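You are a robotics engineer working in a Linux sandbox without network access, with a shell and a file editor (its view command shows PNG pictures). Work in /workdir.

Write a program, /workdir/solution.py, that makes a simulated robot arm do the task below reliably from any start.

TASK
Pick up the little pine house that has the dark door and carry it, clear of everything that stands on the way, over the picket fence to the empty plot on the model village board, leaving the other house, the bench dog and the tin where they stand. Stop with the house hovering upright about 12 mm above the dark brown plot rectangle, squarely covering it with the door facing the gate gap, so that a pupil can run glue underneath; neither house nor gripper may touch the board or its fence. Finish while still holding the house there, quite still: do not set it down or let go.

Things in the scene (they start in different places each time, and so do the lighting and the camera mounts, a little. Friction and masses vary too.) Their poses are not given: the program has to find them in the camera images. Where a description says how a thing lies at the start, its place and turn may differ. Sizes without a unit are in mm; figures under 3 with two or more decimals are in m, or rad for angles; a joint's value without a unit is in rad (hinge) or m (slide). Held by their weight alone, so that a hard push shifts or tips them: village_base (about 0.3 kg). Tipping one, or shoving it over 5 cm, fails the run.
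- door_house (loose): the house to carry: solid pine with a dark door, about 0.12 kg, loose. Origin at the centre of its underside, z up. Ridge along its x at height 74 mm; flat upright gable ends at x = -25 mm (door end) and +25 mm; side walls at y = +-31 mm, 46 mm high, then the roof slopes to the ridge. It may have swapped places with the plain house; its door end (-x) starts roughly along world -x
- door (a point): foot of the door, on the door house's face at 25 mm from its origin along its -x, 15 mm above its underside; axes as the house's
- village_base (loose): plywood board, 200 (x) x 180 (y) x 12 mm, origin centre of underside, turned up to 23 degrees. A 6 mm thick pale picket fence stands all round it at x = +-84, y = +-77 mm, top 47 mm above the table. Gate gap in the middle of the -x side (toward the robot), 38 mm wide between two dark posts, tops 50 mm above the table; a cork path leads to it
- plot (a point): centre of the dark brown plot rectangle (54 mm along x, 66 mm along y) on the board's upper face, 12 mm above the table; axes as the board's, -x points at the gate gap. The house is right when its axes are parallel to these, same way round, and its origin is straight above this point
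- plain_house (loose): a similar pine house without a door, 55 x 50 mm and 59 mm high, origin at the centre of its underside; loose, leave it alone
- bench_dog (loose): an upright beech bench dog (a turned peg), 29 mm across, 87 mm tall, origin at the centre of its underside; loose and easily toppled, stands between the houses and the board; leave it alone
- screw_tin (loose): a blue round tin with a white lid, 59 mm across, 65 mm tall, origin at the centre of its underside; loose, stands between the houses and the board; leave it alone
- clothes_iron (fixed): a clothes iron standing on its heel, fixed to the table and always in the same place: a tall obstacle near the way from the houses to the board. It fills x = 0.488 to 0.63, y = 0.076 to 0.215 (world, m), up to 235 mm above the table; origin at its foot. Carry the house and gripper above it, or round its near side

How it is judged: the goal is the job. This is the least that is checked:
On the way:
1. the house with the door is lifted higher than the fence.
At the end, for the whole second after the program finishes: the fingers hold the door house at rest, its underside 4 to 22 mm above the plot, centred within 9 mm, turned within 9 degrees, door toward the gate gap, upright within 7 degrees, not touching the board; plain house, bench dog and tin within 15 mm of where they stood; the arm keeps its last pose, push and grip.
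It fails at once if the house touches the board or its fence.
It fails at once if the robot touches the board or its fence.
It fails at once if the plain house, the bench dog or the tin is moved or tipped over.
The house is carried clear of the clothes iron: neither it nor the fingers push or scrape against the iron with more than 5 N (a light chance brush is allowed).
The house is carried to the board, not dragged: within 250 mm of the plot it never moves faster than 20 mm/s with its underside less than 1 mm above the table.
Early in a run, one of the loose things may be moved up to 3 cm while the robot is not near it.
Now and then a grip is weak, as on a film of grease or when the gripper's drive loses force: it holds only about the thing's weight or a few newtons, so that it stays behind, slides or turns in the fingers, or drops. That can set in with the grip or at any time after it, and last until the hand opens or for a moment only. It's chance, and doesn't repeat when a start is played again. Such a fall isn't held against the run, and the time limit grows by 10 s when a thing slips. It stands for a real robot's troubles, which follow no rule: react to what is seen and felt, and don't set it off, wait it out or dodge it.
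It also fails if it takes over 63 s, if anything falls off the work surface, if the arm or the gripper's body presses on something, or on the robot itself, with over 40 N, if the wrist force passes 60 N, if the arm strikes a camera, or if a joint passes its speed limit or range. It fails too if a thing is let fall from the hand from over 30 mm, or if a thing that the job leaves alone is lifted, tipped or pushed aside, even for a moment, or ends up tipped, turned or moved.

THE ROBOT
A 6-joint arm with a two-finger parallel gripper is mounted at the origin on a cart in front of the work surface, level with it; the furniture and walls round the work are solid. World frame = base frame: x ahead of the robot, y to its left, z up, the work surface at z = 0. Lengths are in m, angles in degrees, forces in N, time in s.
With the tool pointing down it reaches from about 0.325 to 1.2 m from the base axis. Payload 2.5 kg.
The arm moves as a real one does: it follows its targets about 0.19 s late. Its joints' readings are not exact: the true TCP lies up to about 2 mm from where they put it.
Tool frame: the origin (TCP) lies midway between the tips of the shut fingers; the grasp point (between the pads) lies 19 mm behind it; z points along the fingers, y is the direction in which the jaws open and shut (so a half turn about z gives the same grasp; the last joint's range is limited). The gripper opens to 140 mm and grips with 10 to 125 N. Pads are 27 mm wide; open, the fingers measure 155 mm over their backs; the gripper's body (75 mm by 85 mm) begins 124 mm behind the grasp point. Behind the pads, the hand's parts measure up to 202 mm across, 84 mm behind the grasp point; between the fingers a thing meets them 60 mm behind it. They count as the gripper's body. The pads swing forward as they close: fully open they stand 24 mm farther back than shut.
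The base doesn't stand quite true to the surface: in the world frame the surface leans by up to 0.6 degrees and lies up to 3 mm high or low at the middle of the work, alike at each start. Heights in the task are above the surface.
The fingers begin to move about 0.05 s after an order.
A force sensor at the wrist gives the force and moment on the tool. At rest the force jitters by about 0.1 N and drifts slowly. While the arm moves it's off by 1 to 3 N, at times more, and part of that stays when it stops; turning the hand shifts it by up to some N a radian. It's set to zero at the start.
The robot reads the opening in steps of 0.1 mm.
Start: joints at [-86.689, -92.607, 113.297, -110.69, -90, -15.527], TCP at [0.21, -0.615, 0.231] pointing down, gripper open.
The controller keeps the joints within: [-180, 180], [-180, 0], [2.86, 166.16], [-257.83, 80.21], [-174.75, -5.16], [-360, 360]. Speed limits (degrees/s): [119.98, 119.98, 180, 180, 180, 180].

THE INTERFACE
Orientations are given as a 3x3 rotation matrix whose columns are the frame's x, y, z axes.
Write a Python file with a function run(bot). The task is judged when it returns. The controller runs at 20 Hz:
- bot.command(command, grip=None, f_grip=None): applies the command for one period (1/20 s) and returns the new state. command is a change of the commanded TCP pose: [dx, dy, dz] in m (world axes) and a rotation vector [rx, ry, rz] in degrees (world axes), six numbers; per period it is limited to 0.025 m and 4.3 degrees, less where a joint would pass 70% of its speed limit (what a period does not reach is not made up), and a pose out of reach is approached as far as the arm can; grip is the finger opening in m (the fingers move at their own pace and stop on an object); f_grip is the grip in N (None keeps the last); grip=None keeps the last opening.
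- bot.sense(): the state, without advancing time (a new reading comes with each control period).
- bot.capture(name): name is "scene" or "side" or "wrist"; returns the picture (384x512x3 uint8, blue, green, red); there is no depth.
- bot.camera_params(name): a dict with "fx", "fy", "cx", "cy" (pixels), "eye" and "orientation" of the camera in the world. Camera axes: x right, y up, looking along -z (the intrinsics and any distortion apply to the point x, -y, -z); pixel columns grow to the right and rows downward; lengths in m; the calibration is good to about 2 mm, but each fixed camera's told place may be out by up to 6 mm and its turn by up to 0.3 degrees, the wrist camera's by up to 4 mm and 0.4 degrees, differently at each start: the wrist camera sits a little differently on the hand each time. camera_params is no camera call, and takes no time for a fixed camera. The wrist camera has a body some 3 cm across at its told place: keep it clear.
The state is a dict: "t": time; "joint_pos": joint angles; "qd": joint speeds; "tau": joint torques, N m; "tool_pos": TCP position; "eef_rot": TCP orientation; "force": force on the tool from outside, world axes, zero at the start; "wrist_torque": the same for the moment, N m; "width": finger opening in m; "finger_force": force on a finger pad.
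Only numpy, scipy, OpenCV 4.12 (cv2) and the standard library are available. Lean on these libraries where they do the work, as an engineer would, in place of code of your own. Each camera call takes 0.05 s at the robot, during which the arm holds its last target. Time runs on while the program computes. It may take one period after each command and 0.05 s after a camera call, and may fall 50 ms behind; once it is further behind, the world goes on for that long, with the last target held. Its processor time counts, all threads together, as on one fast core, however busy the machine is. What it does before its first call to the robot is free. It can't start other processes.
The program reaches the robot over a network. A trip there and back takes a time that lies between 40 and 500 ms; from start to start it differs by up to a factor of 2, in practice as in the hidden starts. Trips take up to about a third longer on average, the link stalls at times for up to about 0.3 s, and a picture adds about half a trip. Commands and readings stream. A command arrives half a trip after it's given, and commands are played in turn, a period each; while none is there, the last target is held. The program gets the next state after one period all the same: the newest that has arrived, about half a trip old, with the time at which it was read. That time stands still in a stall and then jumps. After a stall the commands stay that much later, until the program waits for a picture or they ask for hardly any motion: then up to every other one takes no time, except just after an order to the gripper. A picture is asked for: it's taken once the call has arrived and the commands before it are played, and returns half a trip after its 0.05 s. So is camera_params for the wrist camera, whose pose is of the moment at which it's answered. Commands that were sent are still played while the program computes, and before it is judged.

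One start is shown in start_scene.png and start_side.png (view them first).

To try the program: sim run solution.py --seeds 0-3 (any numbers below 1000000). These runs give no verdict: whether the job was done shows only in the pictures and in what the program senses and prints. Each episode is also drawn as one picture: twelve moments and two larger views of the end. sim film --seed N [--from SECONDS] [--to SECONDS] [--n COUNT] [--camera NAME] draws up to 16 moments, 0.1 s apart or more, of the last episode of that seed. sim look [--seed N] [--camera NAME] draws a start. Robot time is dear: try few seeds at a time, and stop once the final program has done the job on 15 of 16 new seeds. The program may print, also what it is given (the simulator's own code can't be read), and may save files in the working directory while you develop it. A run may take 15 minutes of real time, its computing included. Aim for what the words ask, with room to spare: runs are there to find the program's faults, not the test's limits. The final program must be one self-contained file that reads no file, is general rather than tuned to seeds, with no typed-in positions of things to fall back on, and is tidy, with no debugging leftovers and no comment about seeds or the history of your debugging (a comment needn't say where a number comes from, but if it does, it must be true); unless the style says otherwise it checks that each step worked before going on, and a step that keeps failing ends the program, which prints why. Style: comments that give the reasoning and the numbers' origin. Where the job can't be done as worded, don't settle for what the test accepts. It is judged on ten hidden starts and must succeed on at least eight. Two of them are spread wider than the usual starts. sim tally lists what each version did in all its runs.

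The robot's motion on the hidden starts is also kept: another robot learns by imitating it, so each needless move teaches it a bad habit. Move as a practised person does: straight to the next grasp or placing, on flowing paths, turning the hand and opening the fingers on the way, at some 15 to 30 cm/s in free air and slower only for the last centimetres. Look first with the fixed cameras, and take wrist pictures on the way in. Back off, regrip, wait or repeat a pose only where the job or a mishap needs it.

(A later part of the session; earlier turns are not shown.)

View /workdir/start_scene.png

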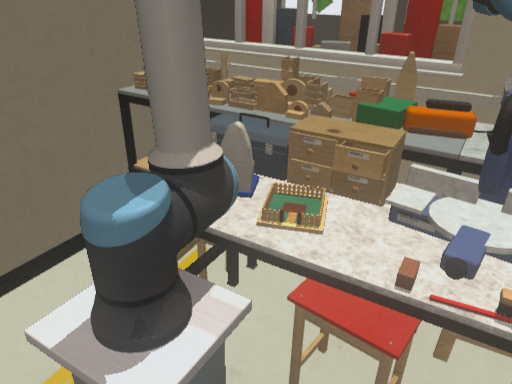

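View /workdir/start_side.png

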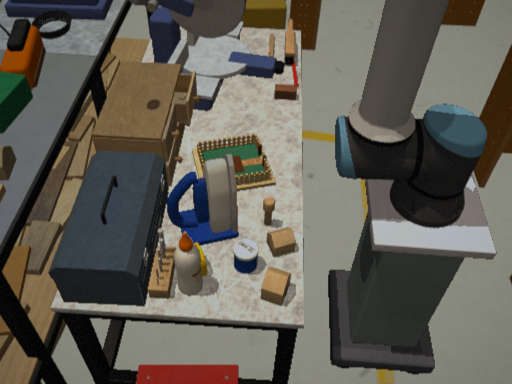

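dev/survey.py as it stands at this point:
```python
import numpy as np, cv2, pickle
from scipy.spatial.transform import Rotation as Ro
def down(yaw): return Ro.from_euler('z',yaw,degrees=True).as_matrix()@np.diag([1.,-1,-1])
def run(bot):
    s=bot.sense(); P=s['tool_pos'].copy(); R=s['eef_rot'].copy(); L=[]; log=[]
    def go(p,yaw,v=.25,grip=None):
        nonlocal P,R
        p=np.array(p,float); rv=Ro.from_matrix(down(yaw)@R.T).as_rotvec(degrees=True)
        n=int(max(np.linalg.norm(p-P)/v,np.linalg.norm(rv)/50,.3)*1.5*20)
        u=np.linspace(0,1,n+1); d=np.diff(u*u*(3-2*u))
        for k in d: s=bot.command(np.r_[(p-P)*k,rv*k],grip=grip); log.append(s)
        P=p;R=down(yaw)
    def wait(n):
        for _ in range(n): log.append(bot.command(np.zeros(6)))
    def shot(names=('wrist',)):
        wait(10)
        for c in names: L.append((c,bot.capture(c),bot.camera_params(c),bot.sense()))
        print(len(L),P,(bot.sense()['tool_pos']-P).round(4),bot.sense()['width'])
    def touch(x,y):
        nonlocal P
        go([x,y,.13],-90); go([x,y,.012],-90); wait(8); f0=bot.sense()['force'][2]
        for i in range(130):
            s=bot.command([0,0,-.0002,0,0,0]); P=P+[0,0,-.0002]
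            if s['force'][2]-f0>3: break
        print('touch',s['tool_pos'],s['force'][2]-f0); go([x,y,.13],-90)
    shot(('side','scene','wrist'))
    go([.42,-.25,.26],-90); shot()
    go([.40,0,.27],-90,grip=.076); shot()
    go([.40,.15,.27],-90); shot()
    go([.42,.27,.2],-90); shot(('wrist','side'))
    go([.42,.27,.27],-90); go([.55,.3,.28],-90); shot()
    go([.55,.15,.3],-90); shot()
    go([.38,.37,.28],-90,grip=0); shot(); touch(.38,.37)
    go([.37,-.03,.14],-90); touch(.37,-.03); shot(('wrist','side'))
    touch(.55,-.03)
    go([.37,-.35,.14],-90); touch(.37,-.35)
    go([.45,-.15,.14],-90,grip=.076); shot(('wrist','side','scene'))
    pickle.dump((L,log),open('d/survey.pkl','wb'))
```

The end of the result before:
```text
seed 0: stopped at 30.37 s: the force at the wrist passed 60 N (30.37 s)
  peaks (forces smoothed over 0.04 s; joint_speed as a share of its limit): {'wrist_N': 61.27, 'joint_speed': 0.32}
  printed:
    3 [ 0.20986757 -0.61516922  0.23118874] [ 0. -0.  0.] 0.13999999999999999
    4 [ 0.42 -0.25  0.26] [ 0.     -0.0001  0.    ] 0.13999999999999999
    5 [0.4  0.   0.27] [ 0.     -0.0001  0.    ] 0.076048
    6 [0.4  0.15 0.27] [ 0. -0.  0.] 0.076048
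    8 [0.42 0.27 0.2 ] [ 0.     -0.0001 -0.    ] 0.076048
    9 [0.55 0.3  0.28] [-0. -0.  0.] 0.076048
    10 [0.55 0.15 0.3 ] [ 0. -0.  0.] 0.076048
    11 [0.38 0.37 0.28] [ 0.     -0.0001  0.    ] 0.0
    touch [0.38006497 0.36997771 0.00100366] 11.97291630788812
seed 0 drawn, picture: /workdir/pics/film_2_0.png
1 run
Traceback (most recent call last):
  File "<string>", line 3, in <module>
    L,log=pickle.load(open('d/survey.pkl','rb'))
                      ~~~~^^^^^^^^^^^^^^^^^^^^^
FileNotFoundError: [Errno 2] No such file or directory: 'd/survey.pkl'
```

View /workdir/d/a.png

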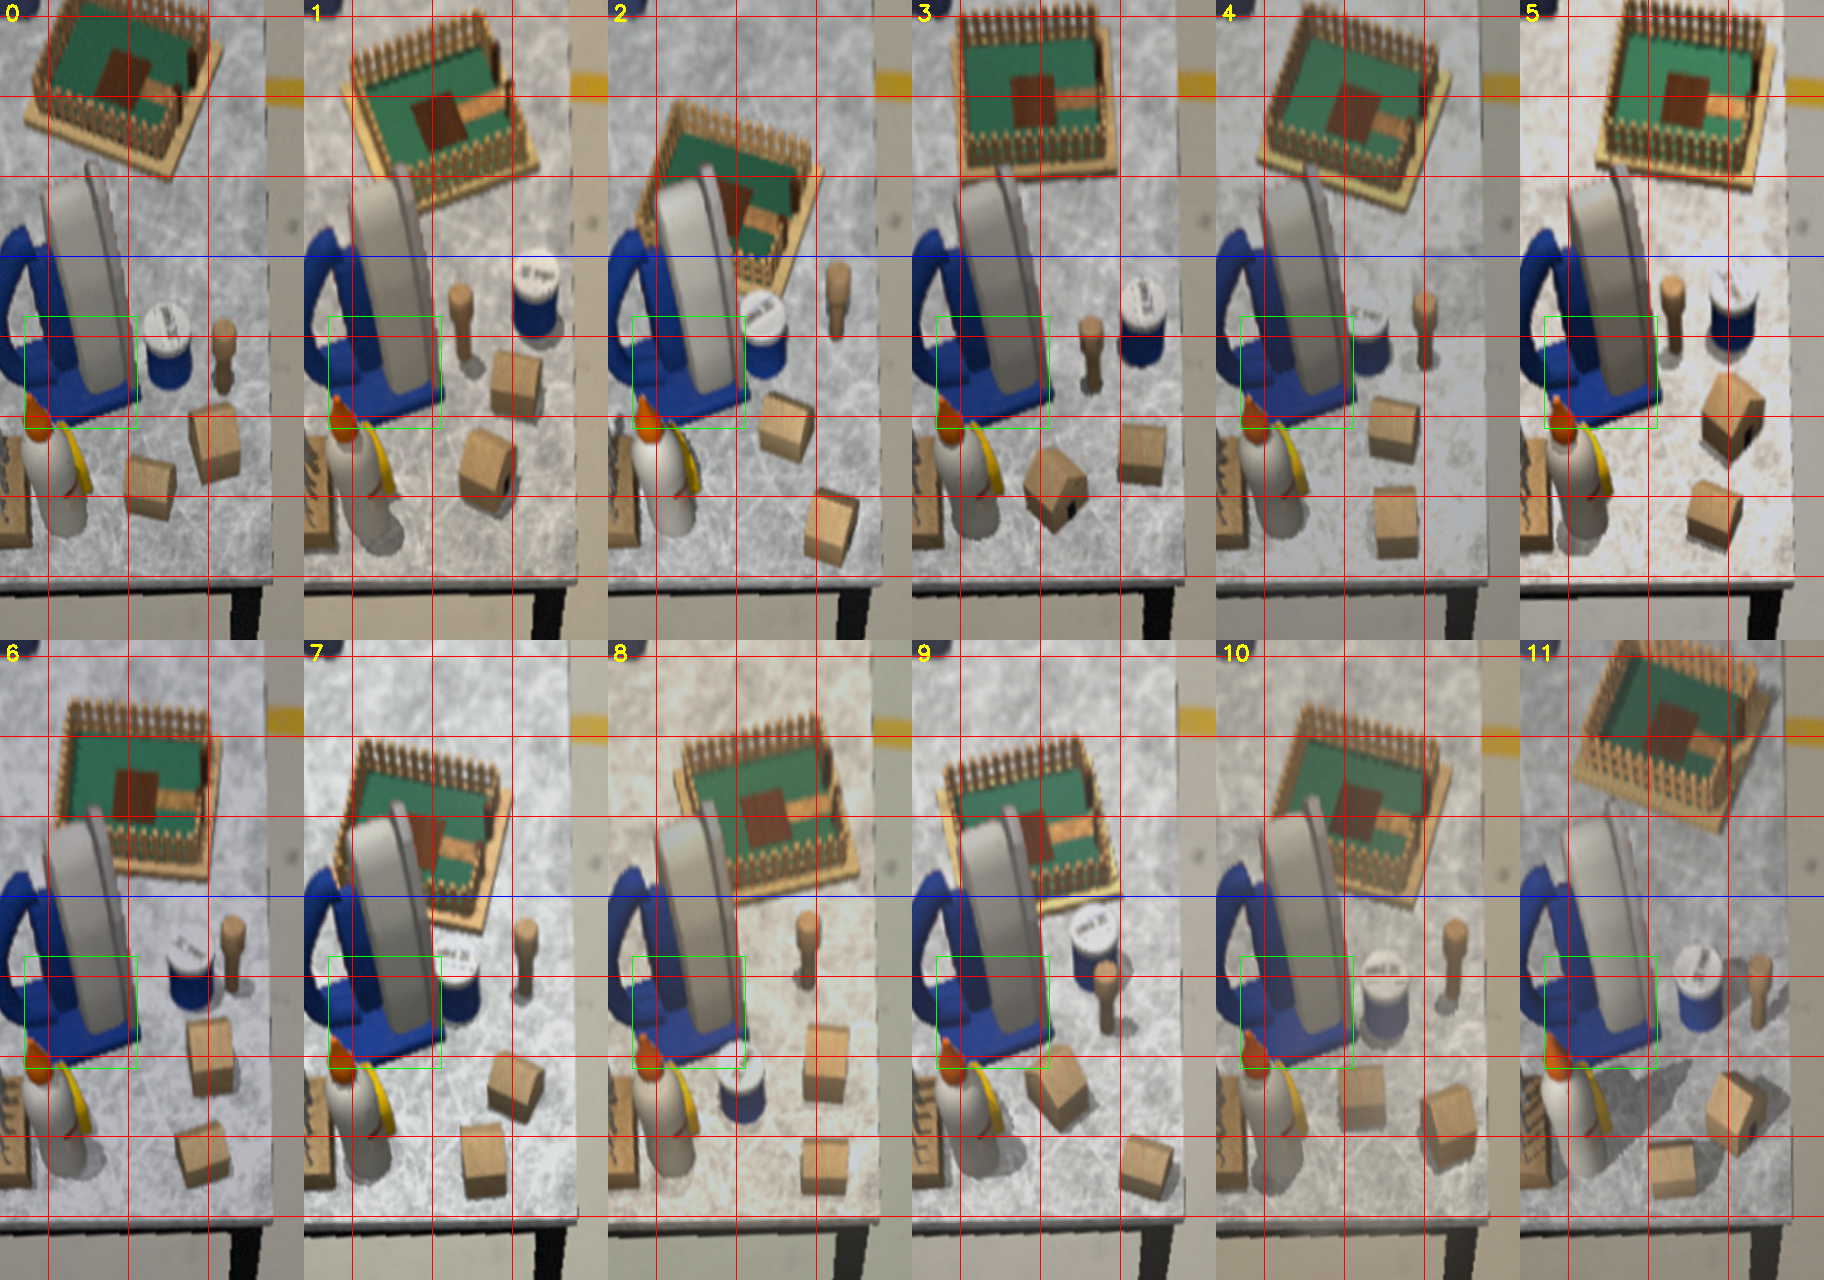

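```bash
cd /workdir; python3 - <<'E'
s=open('dev/survey.py').read()
s=s.replace("go([x,y,.012],-90); wait(8)","go([x,y,.007],-90); wait(12)").replace("range(130)","range(200)").replace("-.0002","-.00007").replace("f0>3","f0>1")
s=s.replace("        print('touch'","        bot.command([0,0,.003,0,0,0]); P=P+[0,0,.003]\n        print('touch'")
s=s.replace("        print(len(L)","        pickle.dump((L,log),open('d/survey.pkl','wb'))\n        print(len(L)")
s=s.replace("shot(); touch(.38,.37)","shot()").replace("    go([.45,-.15,.14],-90,grip=.076); shot(('wrist','side','scene'))\n","")
s=s.replace("    go([.40,0,.27]","    go([.45,-.15,.14],-90,grip=.076); shot(('wrist','side','scene'))\n    go([.40,-.05,.27],-90)\n    go([.40,0,.27]")
open('dev/survey.py','w').write(s)
E
sim run dev/survey.py --seeds 0
python3 -c "
import cv2,numpy as np,pickle
L,log=pickle.load(open('d/survey.pkl','rb'))
a=[x[1] for x in L[2:]]; a+=[a[0]*0]*(16-len(a))
cv2.imwrite('d/a.png',np.vstack([np.hstack(a[k:k+4]) for k in (0,4,8,12)]))
for c,im,p,s in L:
  if c=='wrist': print(s['eef_rot'].T@(p['eye']-s['tool_pos']), (s['eef_rot'].T@p['orientation']).round(4).tolist(),p['fx'],p['cx'],p['cy'],p.keys())
"
```

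View /workdir/d/a.png

```text
seed 0: ran (57.52 s)
  peaks (forces smoothed over 0.04 s; joint_speed as a share of its limit): {'wrist_N': 16.08, 'joint_speed': 0.31}
  printed:
    3 [ 0.20986757 -0.61516922  0.23118874] [ 0. -0.  0.] 0.13999999999999999
    4 [ 0.42 -0.25  0.26] [ 0.     -0.0001  0.    ] 0.13999999999999999
    7 [ 0.45 -0.15  0.14] [ 0. -0.  0.] 0.076048
    8 [0.4  0.   0.27] [ 0.     -0.0001  0.    ] 0.076048
    9 [0.4  0.15 0.27] [-0. -0.  0.] 0.076048
    11 [0.42 0.27 0.2 ] [ 0. -0.  0.] 0.076048
    12 [0.55 0.3  0.28] [-0. -0.  0.] 0.076048
    13 [0.55 0.15 0.3 ] [ 0. -0.  0.] 0.076048
    14 [0.38 0.37 0.28] [ 0. -0.  0.] 0.0
    touch [ 0.37003581 -0.03004321 -0.0027417 ] 3.8197921446344987
    16 [ 0.37 -0.03  0.13] [ 0.     -0.0001  0.    ] 0.0
    touch [ 0.55005817 -0.03002864 -0.00297311] 2.977161897600603
    touch [ 0.37003254 -0.34999296 -0.00544711] 2.7432881636054636
seed 0 drawn, picture: /workdir/pics/film_3_0.png
1 run
[ 0.08129747 -0.01201296 -0.22373592] [[-0.0005, 0.9711, 0.2388], [1.0, 0.0003, 0.0006], [0.0005, 0.2388, -0.9711]] 289.35422936790127 255.25672019042258 185.50109337393863 dict_keys(['fx', 'fy', 'cx', 'cy', 'eye', 'orientation'])
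[ 0.08127048 -0.01203011 -0.22371471] [[-0.0004, 0.971, 0.2389], [1.0, 0.0003, 0.0006], [0.0005, 0.2389, -0.971]] 289.35422936790127 255.25672019042258 185.50109337393863 dict_keys(['fx', 'fy', 'cx', 'cy', 'eye', 'orientation'])
[ 0.081262   -0.01202349 -0.22370416] [[-0.0004, 0.971, 0.2389], [1.0, 0.0003, 0.0005], [0.0005, 0.2389, -0.971]] 289.35422936790127 255.25672019042258 185.50109337393863 dict_keys(['fx', 'fy', 'cx', 'cy', 'eye', 'orientation'])
[ 0.08127633 -0.01203794 -0.22375076] [[-0.0004, 0.9711, 0.2389], [1.0, 0.0002, 0.0006], [0.0006, 0.2389, -0.9711]] 289.35422936790127 255.25672019042258 185.50109337393863 dict_keys(['fx', 'fy', 'cx', 'cy', 'eye', 'orientation'])
[ 0.08129715 -0.01204789 -0.22376354] [[-0.0004, 0.9711, 0.2388], [1.0, 0.0003, 0.0007], [0.0006, 0.2388, -0.9711]] 289.35422936790127 255.25672019042258 185.50109337393863 dict_keys(['fx', 'fy', 'cx', 'cy', 'eye', 'orientation'])
[ 0.08130346 -0.0120416  -0.22375143] [[-0.0005, 0.9711, 0.2389], [1.0, 0.0003, 0.0006], [0.0005, 0.2389, -0.9711]] 289.35422936790127 255.25672019042258 185.50109337393863 dict_keys(['fx', 'fy', 'cx', 'cy', 'eye', 'orientation'])
[ 0.08131031 -0.01204284 -0.22371596] [[-0.0005, 0.9711, 0.2388], [1.0, 0.0004, 0.0006], [0.0005, 0.2388, -0.9711]] 289.35422936790127 255.25672019042258 185.50109337393863 dict_keys(['fx', 'fy', 'cx', 'cy', 'eye', 'orientation'])
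[ 0.08129696 -0.01201145 -0.22373595] [[-0.0005, 0.971, 0.2389], [1.0, 0.0003, 0.0006], [0.0005, 0.2389, -0.971]] 289.35422936790127 255.25672019042258 185.50109337393863 dict_keys(['fx', 'fy', 'cx', 'cy', 'eye', 'orientation'])
[ 0.08129186 -0.01203668 -0.22374023] [[-0.0005, 0.9711, 0.2388], [1.0, 0.0003, 0.0006], [0.0005, 0.2388, -0.9711]] 289.35422936790127 255.25672019042258 185.50109337393863 dict_keys(['fx', 'fy', 'cx', 'cy', 'eye', 'orientation'])
[ 0.08129913 -0.01203221 -0.22376551] [[-0.0004, 0.9711, 0.2388], [1.0, 0.0003, 0.0007], [0.0006, 0.2388, -0.9711]] 289.35422936790127 255.25672019042258 185.50109337393863 dict_keys(['fx', 'fy', 'cx', 'cy', 'eye', 'orientation'])
```

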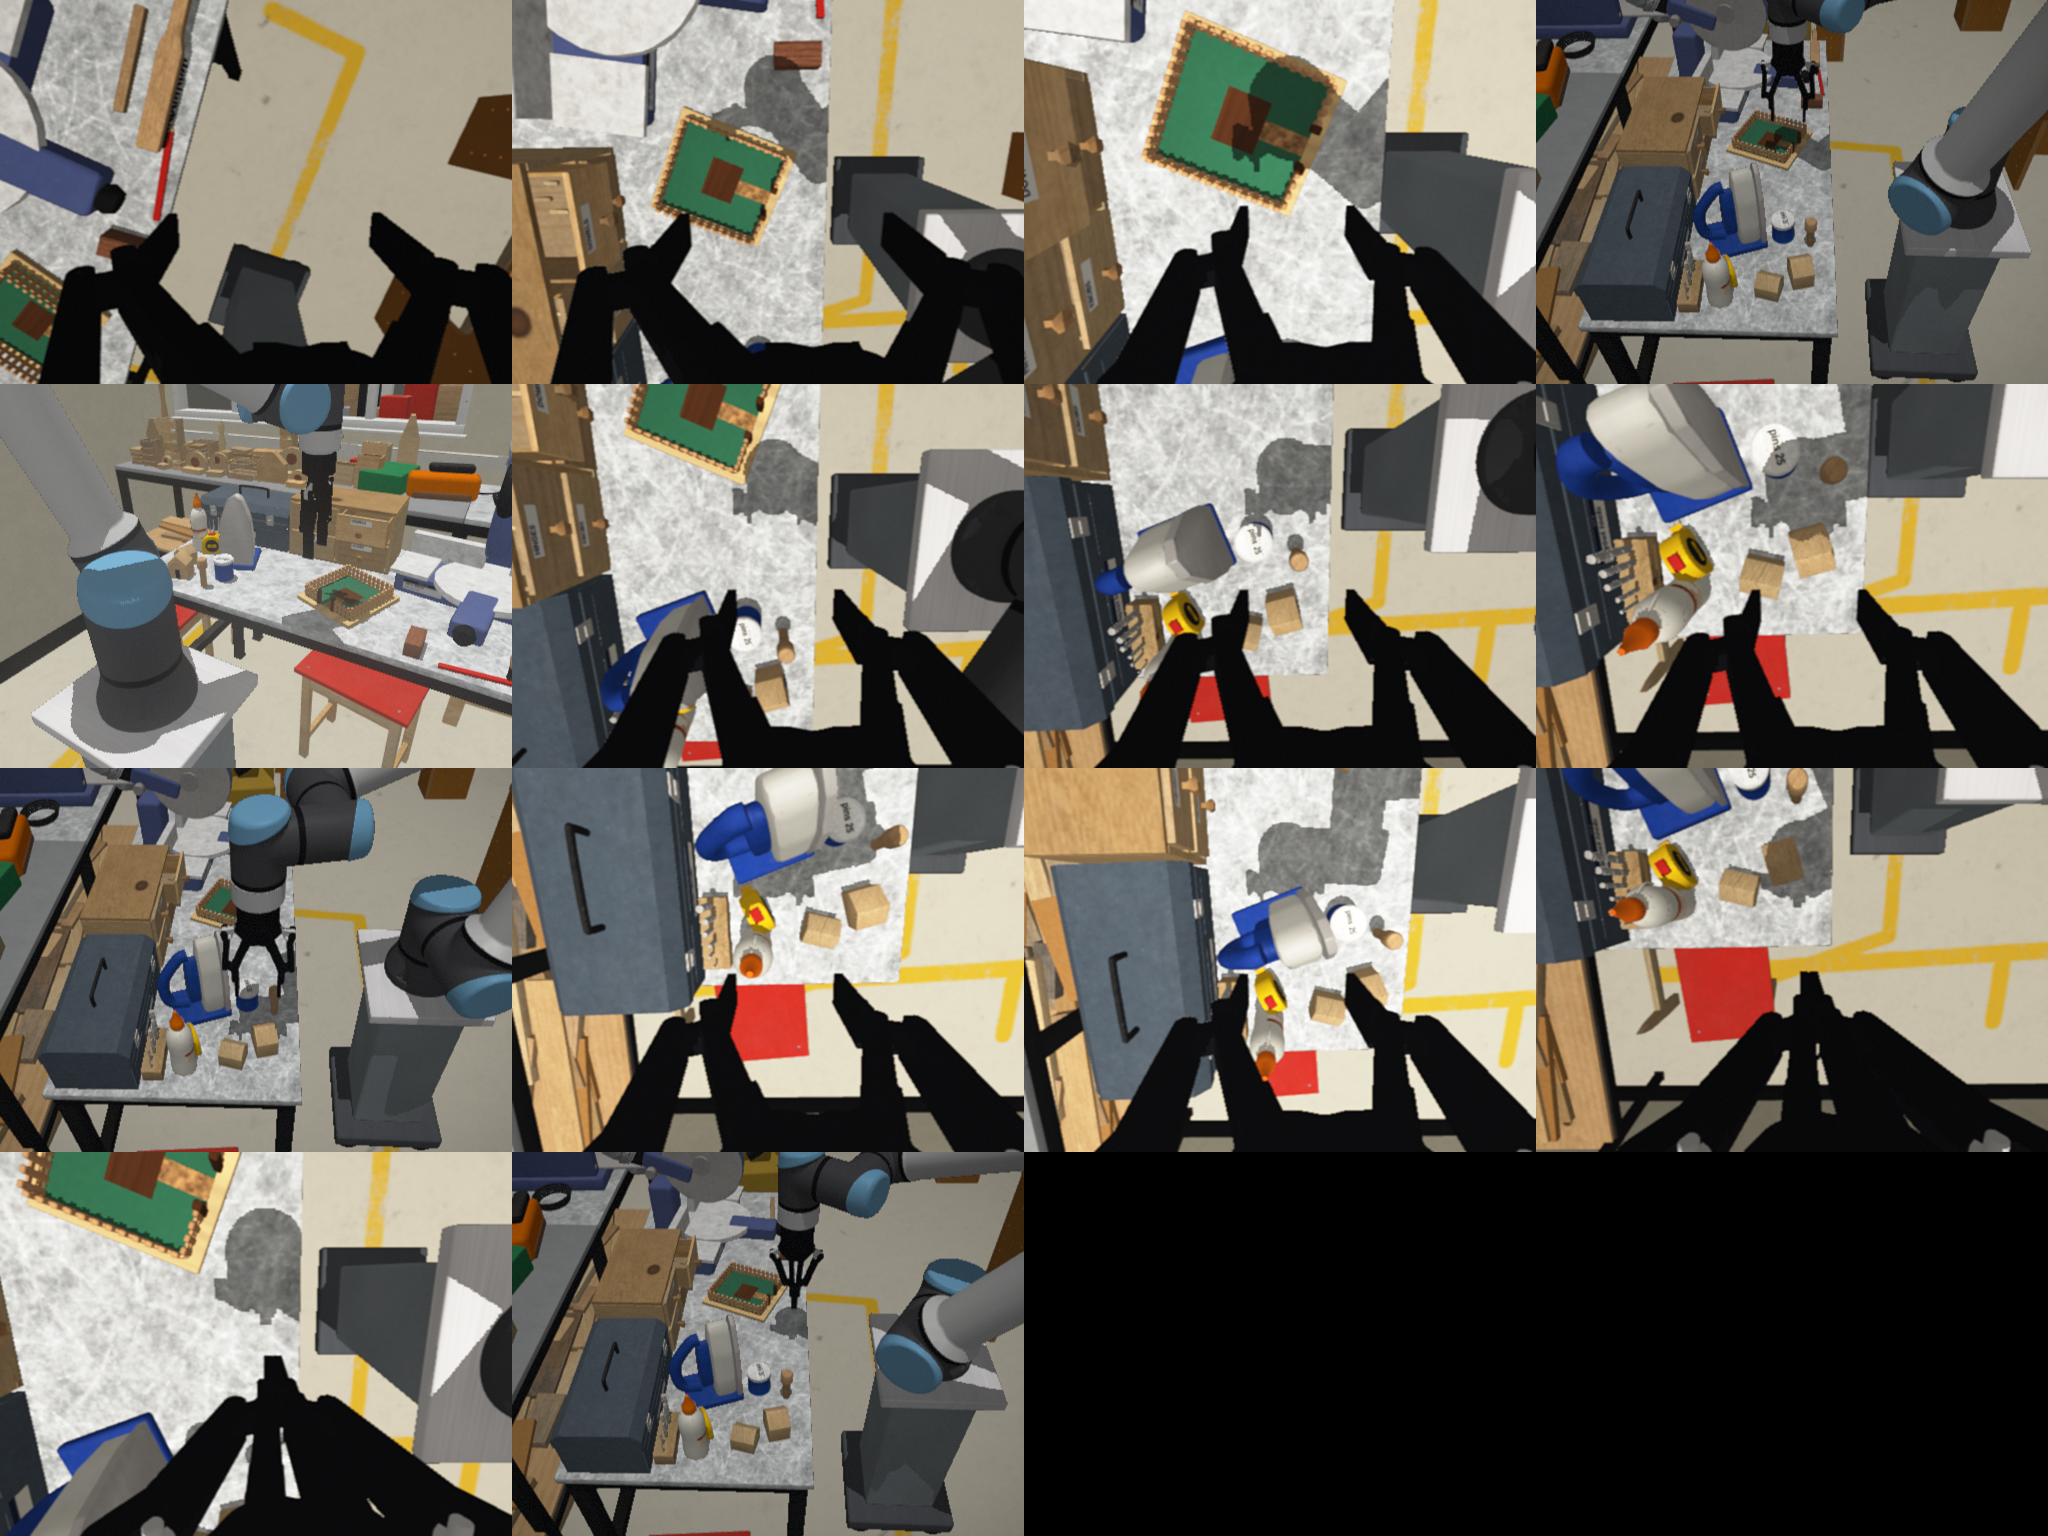

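```bash
cd /workdir; cat > dev/ov.py <<'E'
import cv2,numpy as np,pickle
L,log=pickle.load(open('d/survey.pkl','rb'))
def proj(P,p):
    q=(np.array(P)-p['eye'])@p['orientation']
    return np.stack([p['cx']+p['fx']*q[...,0]/-q[...,2],p['cy']+p['fy']*q[...,1]/q[...,2]],-1)
def rect(i,z,x0,x1,y0,y1,res,step=.02):
    c,im,p,s=L[i]
    X,Y=np.meshgrid(np.arange(x0,x1,res),np.arange(y1,y0,-res))
    uv=proj(np.stack([X,Y,0*X+z],-1),p).astype('f4')
    r=cv2.remap(im,uv[...,0],uv[...,1],cv2.INTER_CUBIC)
    for x in np.arange(x0,x1,step): u=int((x-x0)/res); cv2.line(r,(u,0),(u,2000),(0,0,255)); cv2.putText(r,'%d'%round(x*1e3),(u,12),0,.35,(255,0,255))
    for y in np.arange(y0,y1,step): u=int((y1-y)/res); cv2.line(r,(0,u),(2000,u),(0,0,255)); cv2.putText(r,'%d'%round(y*1e3),(0,u),0,.35,(255,0,255))
    cv2.putText(r,f'{i} z={z}',(40,40),0,.7,(0,255,0),2)
    return r
if __name__=='__main__':
  a=[rect(i,z,.42,.68,.04,.40,.0005) for i,z in [(9,0),(11,0),(13,0),(12,.07),(11,.12),(12,.22)]]
  cv2.imwrite('d/a.png',np.vstack([np.hstack(a[:3]),np.hstack(a[3:])]))
  up=lambda im,k:cv2.resize(im,None,fx=k,fy=k,interpolation=cv2.INTER_CUBIC)
  c,im,p,s=L[5]; A=up(im[20:140,200:320],7)
  for y in np.arange(-.1,.101,.02):
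    a_,b_=((proj([s['tool_pos']+s['eef_rot']@[0,y,z] for z in (0,-.2)],p)-[200,20]+.5)*7).astype(int); cv2.line(A,a_,b_,(0,0,255))
  for z in np.arange(0,-.201,-.02):
    a_,b_=((proj([s['tool_pos']+s['eef_rot']@[0,y,z] for y in (-.1,.1)],p)-[200,20]+.5)*7).astype(int); cv2.line(A,a_,b_,(0,0,255))
  cv2.imwrite('d/b.png',np.hstack([A,up(L[6][1][90:210,160:280],7)]))
  cv2.imwrite('d/c.png',np.hstack([up(L[4][1][0:230,100:340],4),up(L[9][1][0:230,110:350],4)]))
E
python3 dev/ov.py
```

View /workdir/d/a.png

View /workdir/d/b.png

View /workdir/d/c.png

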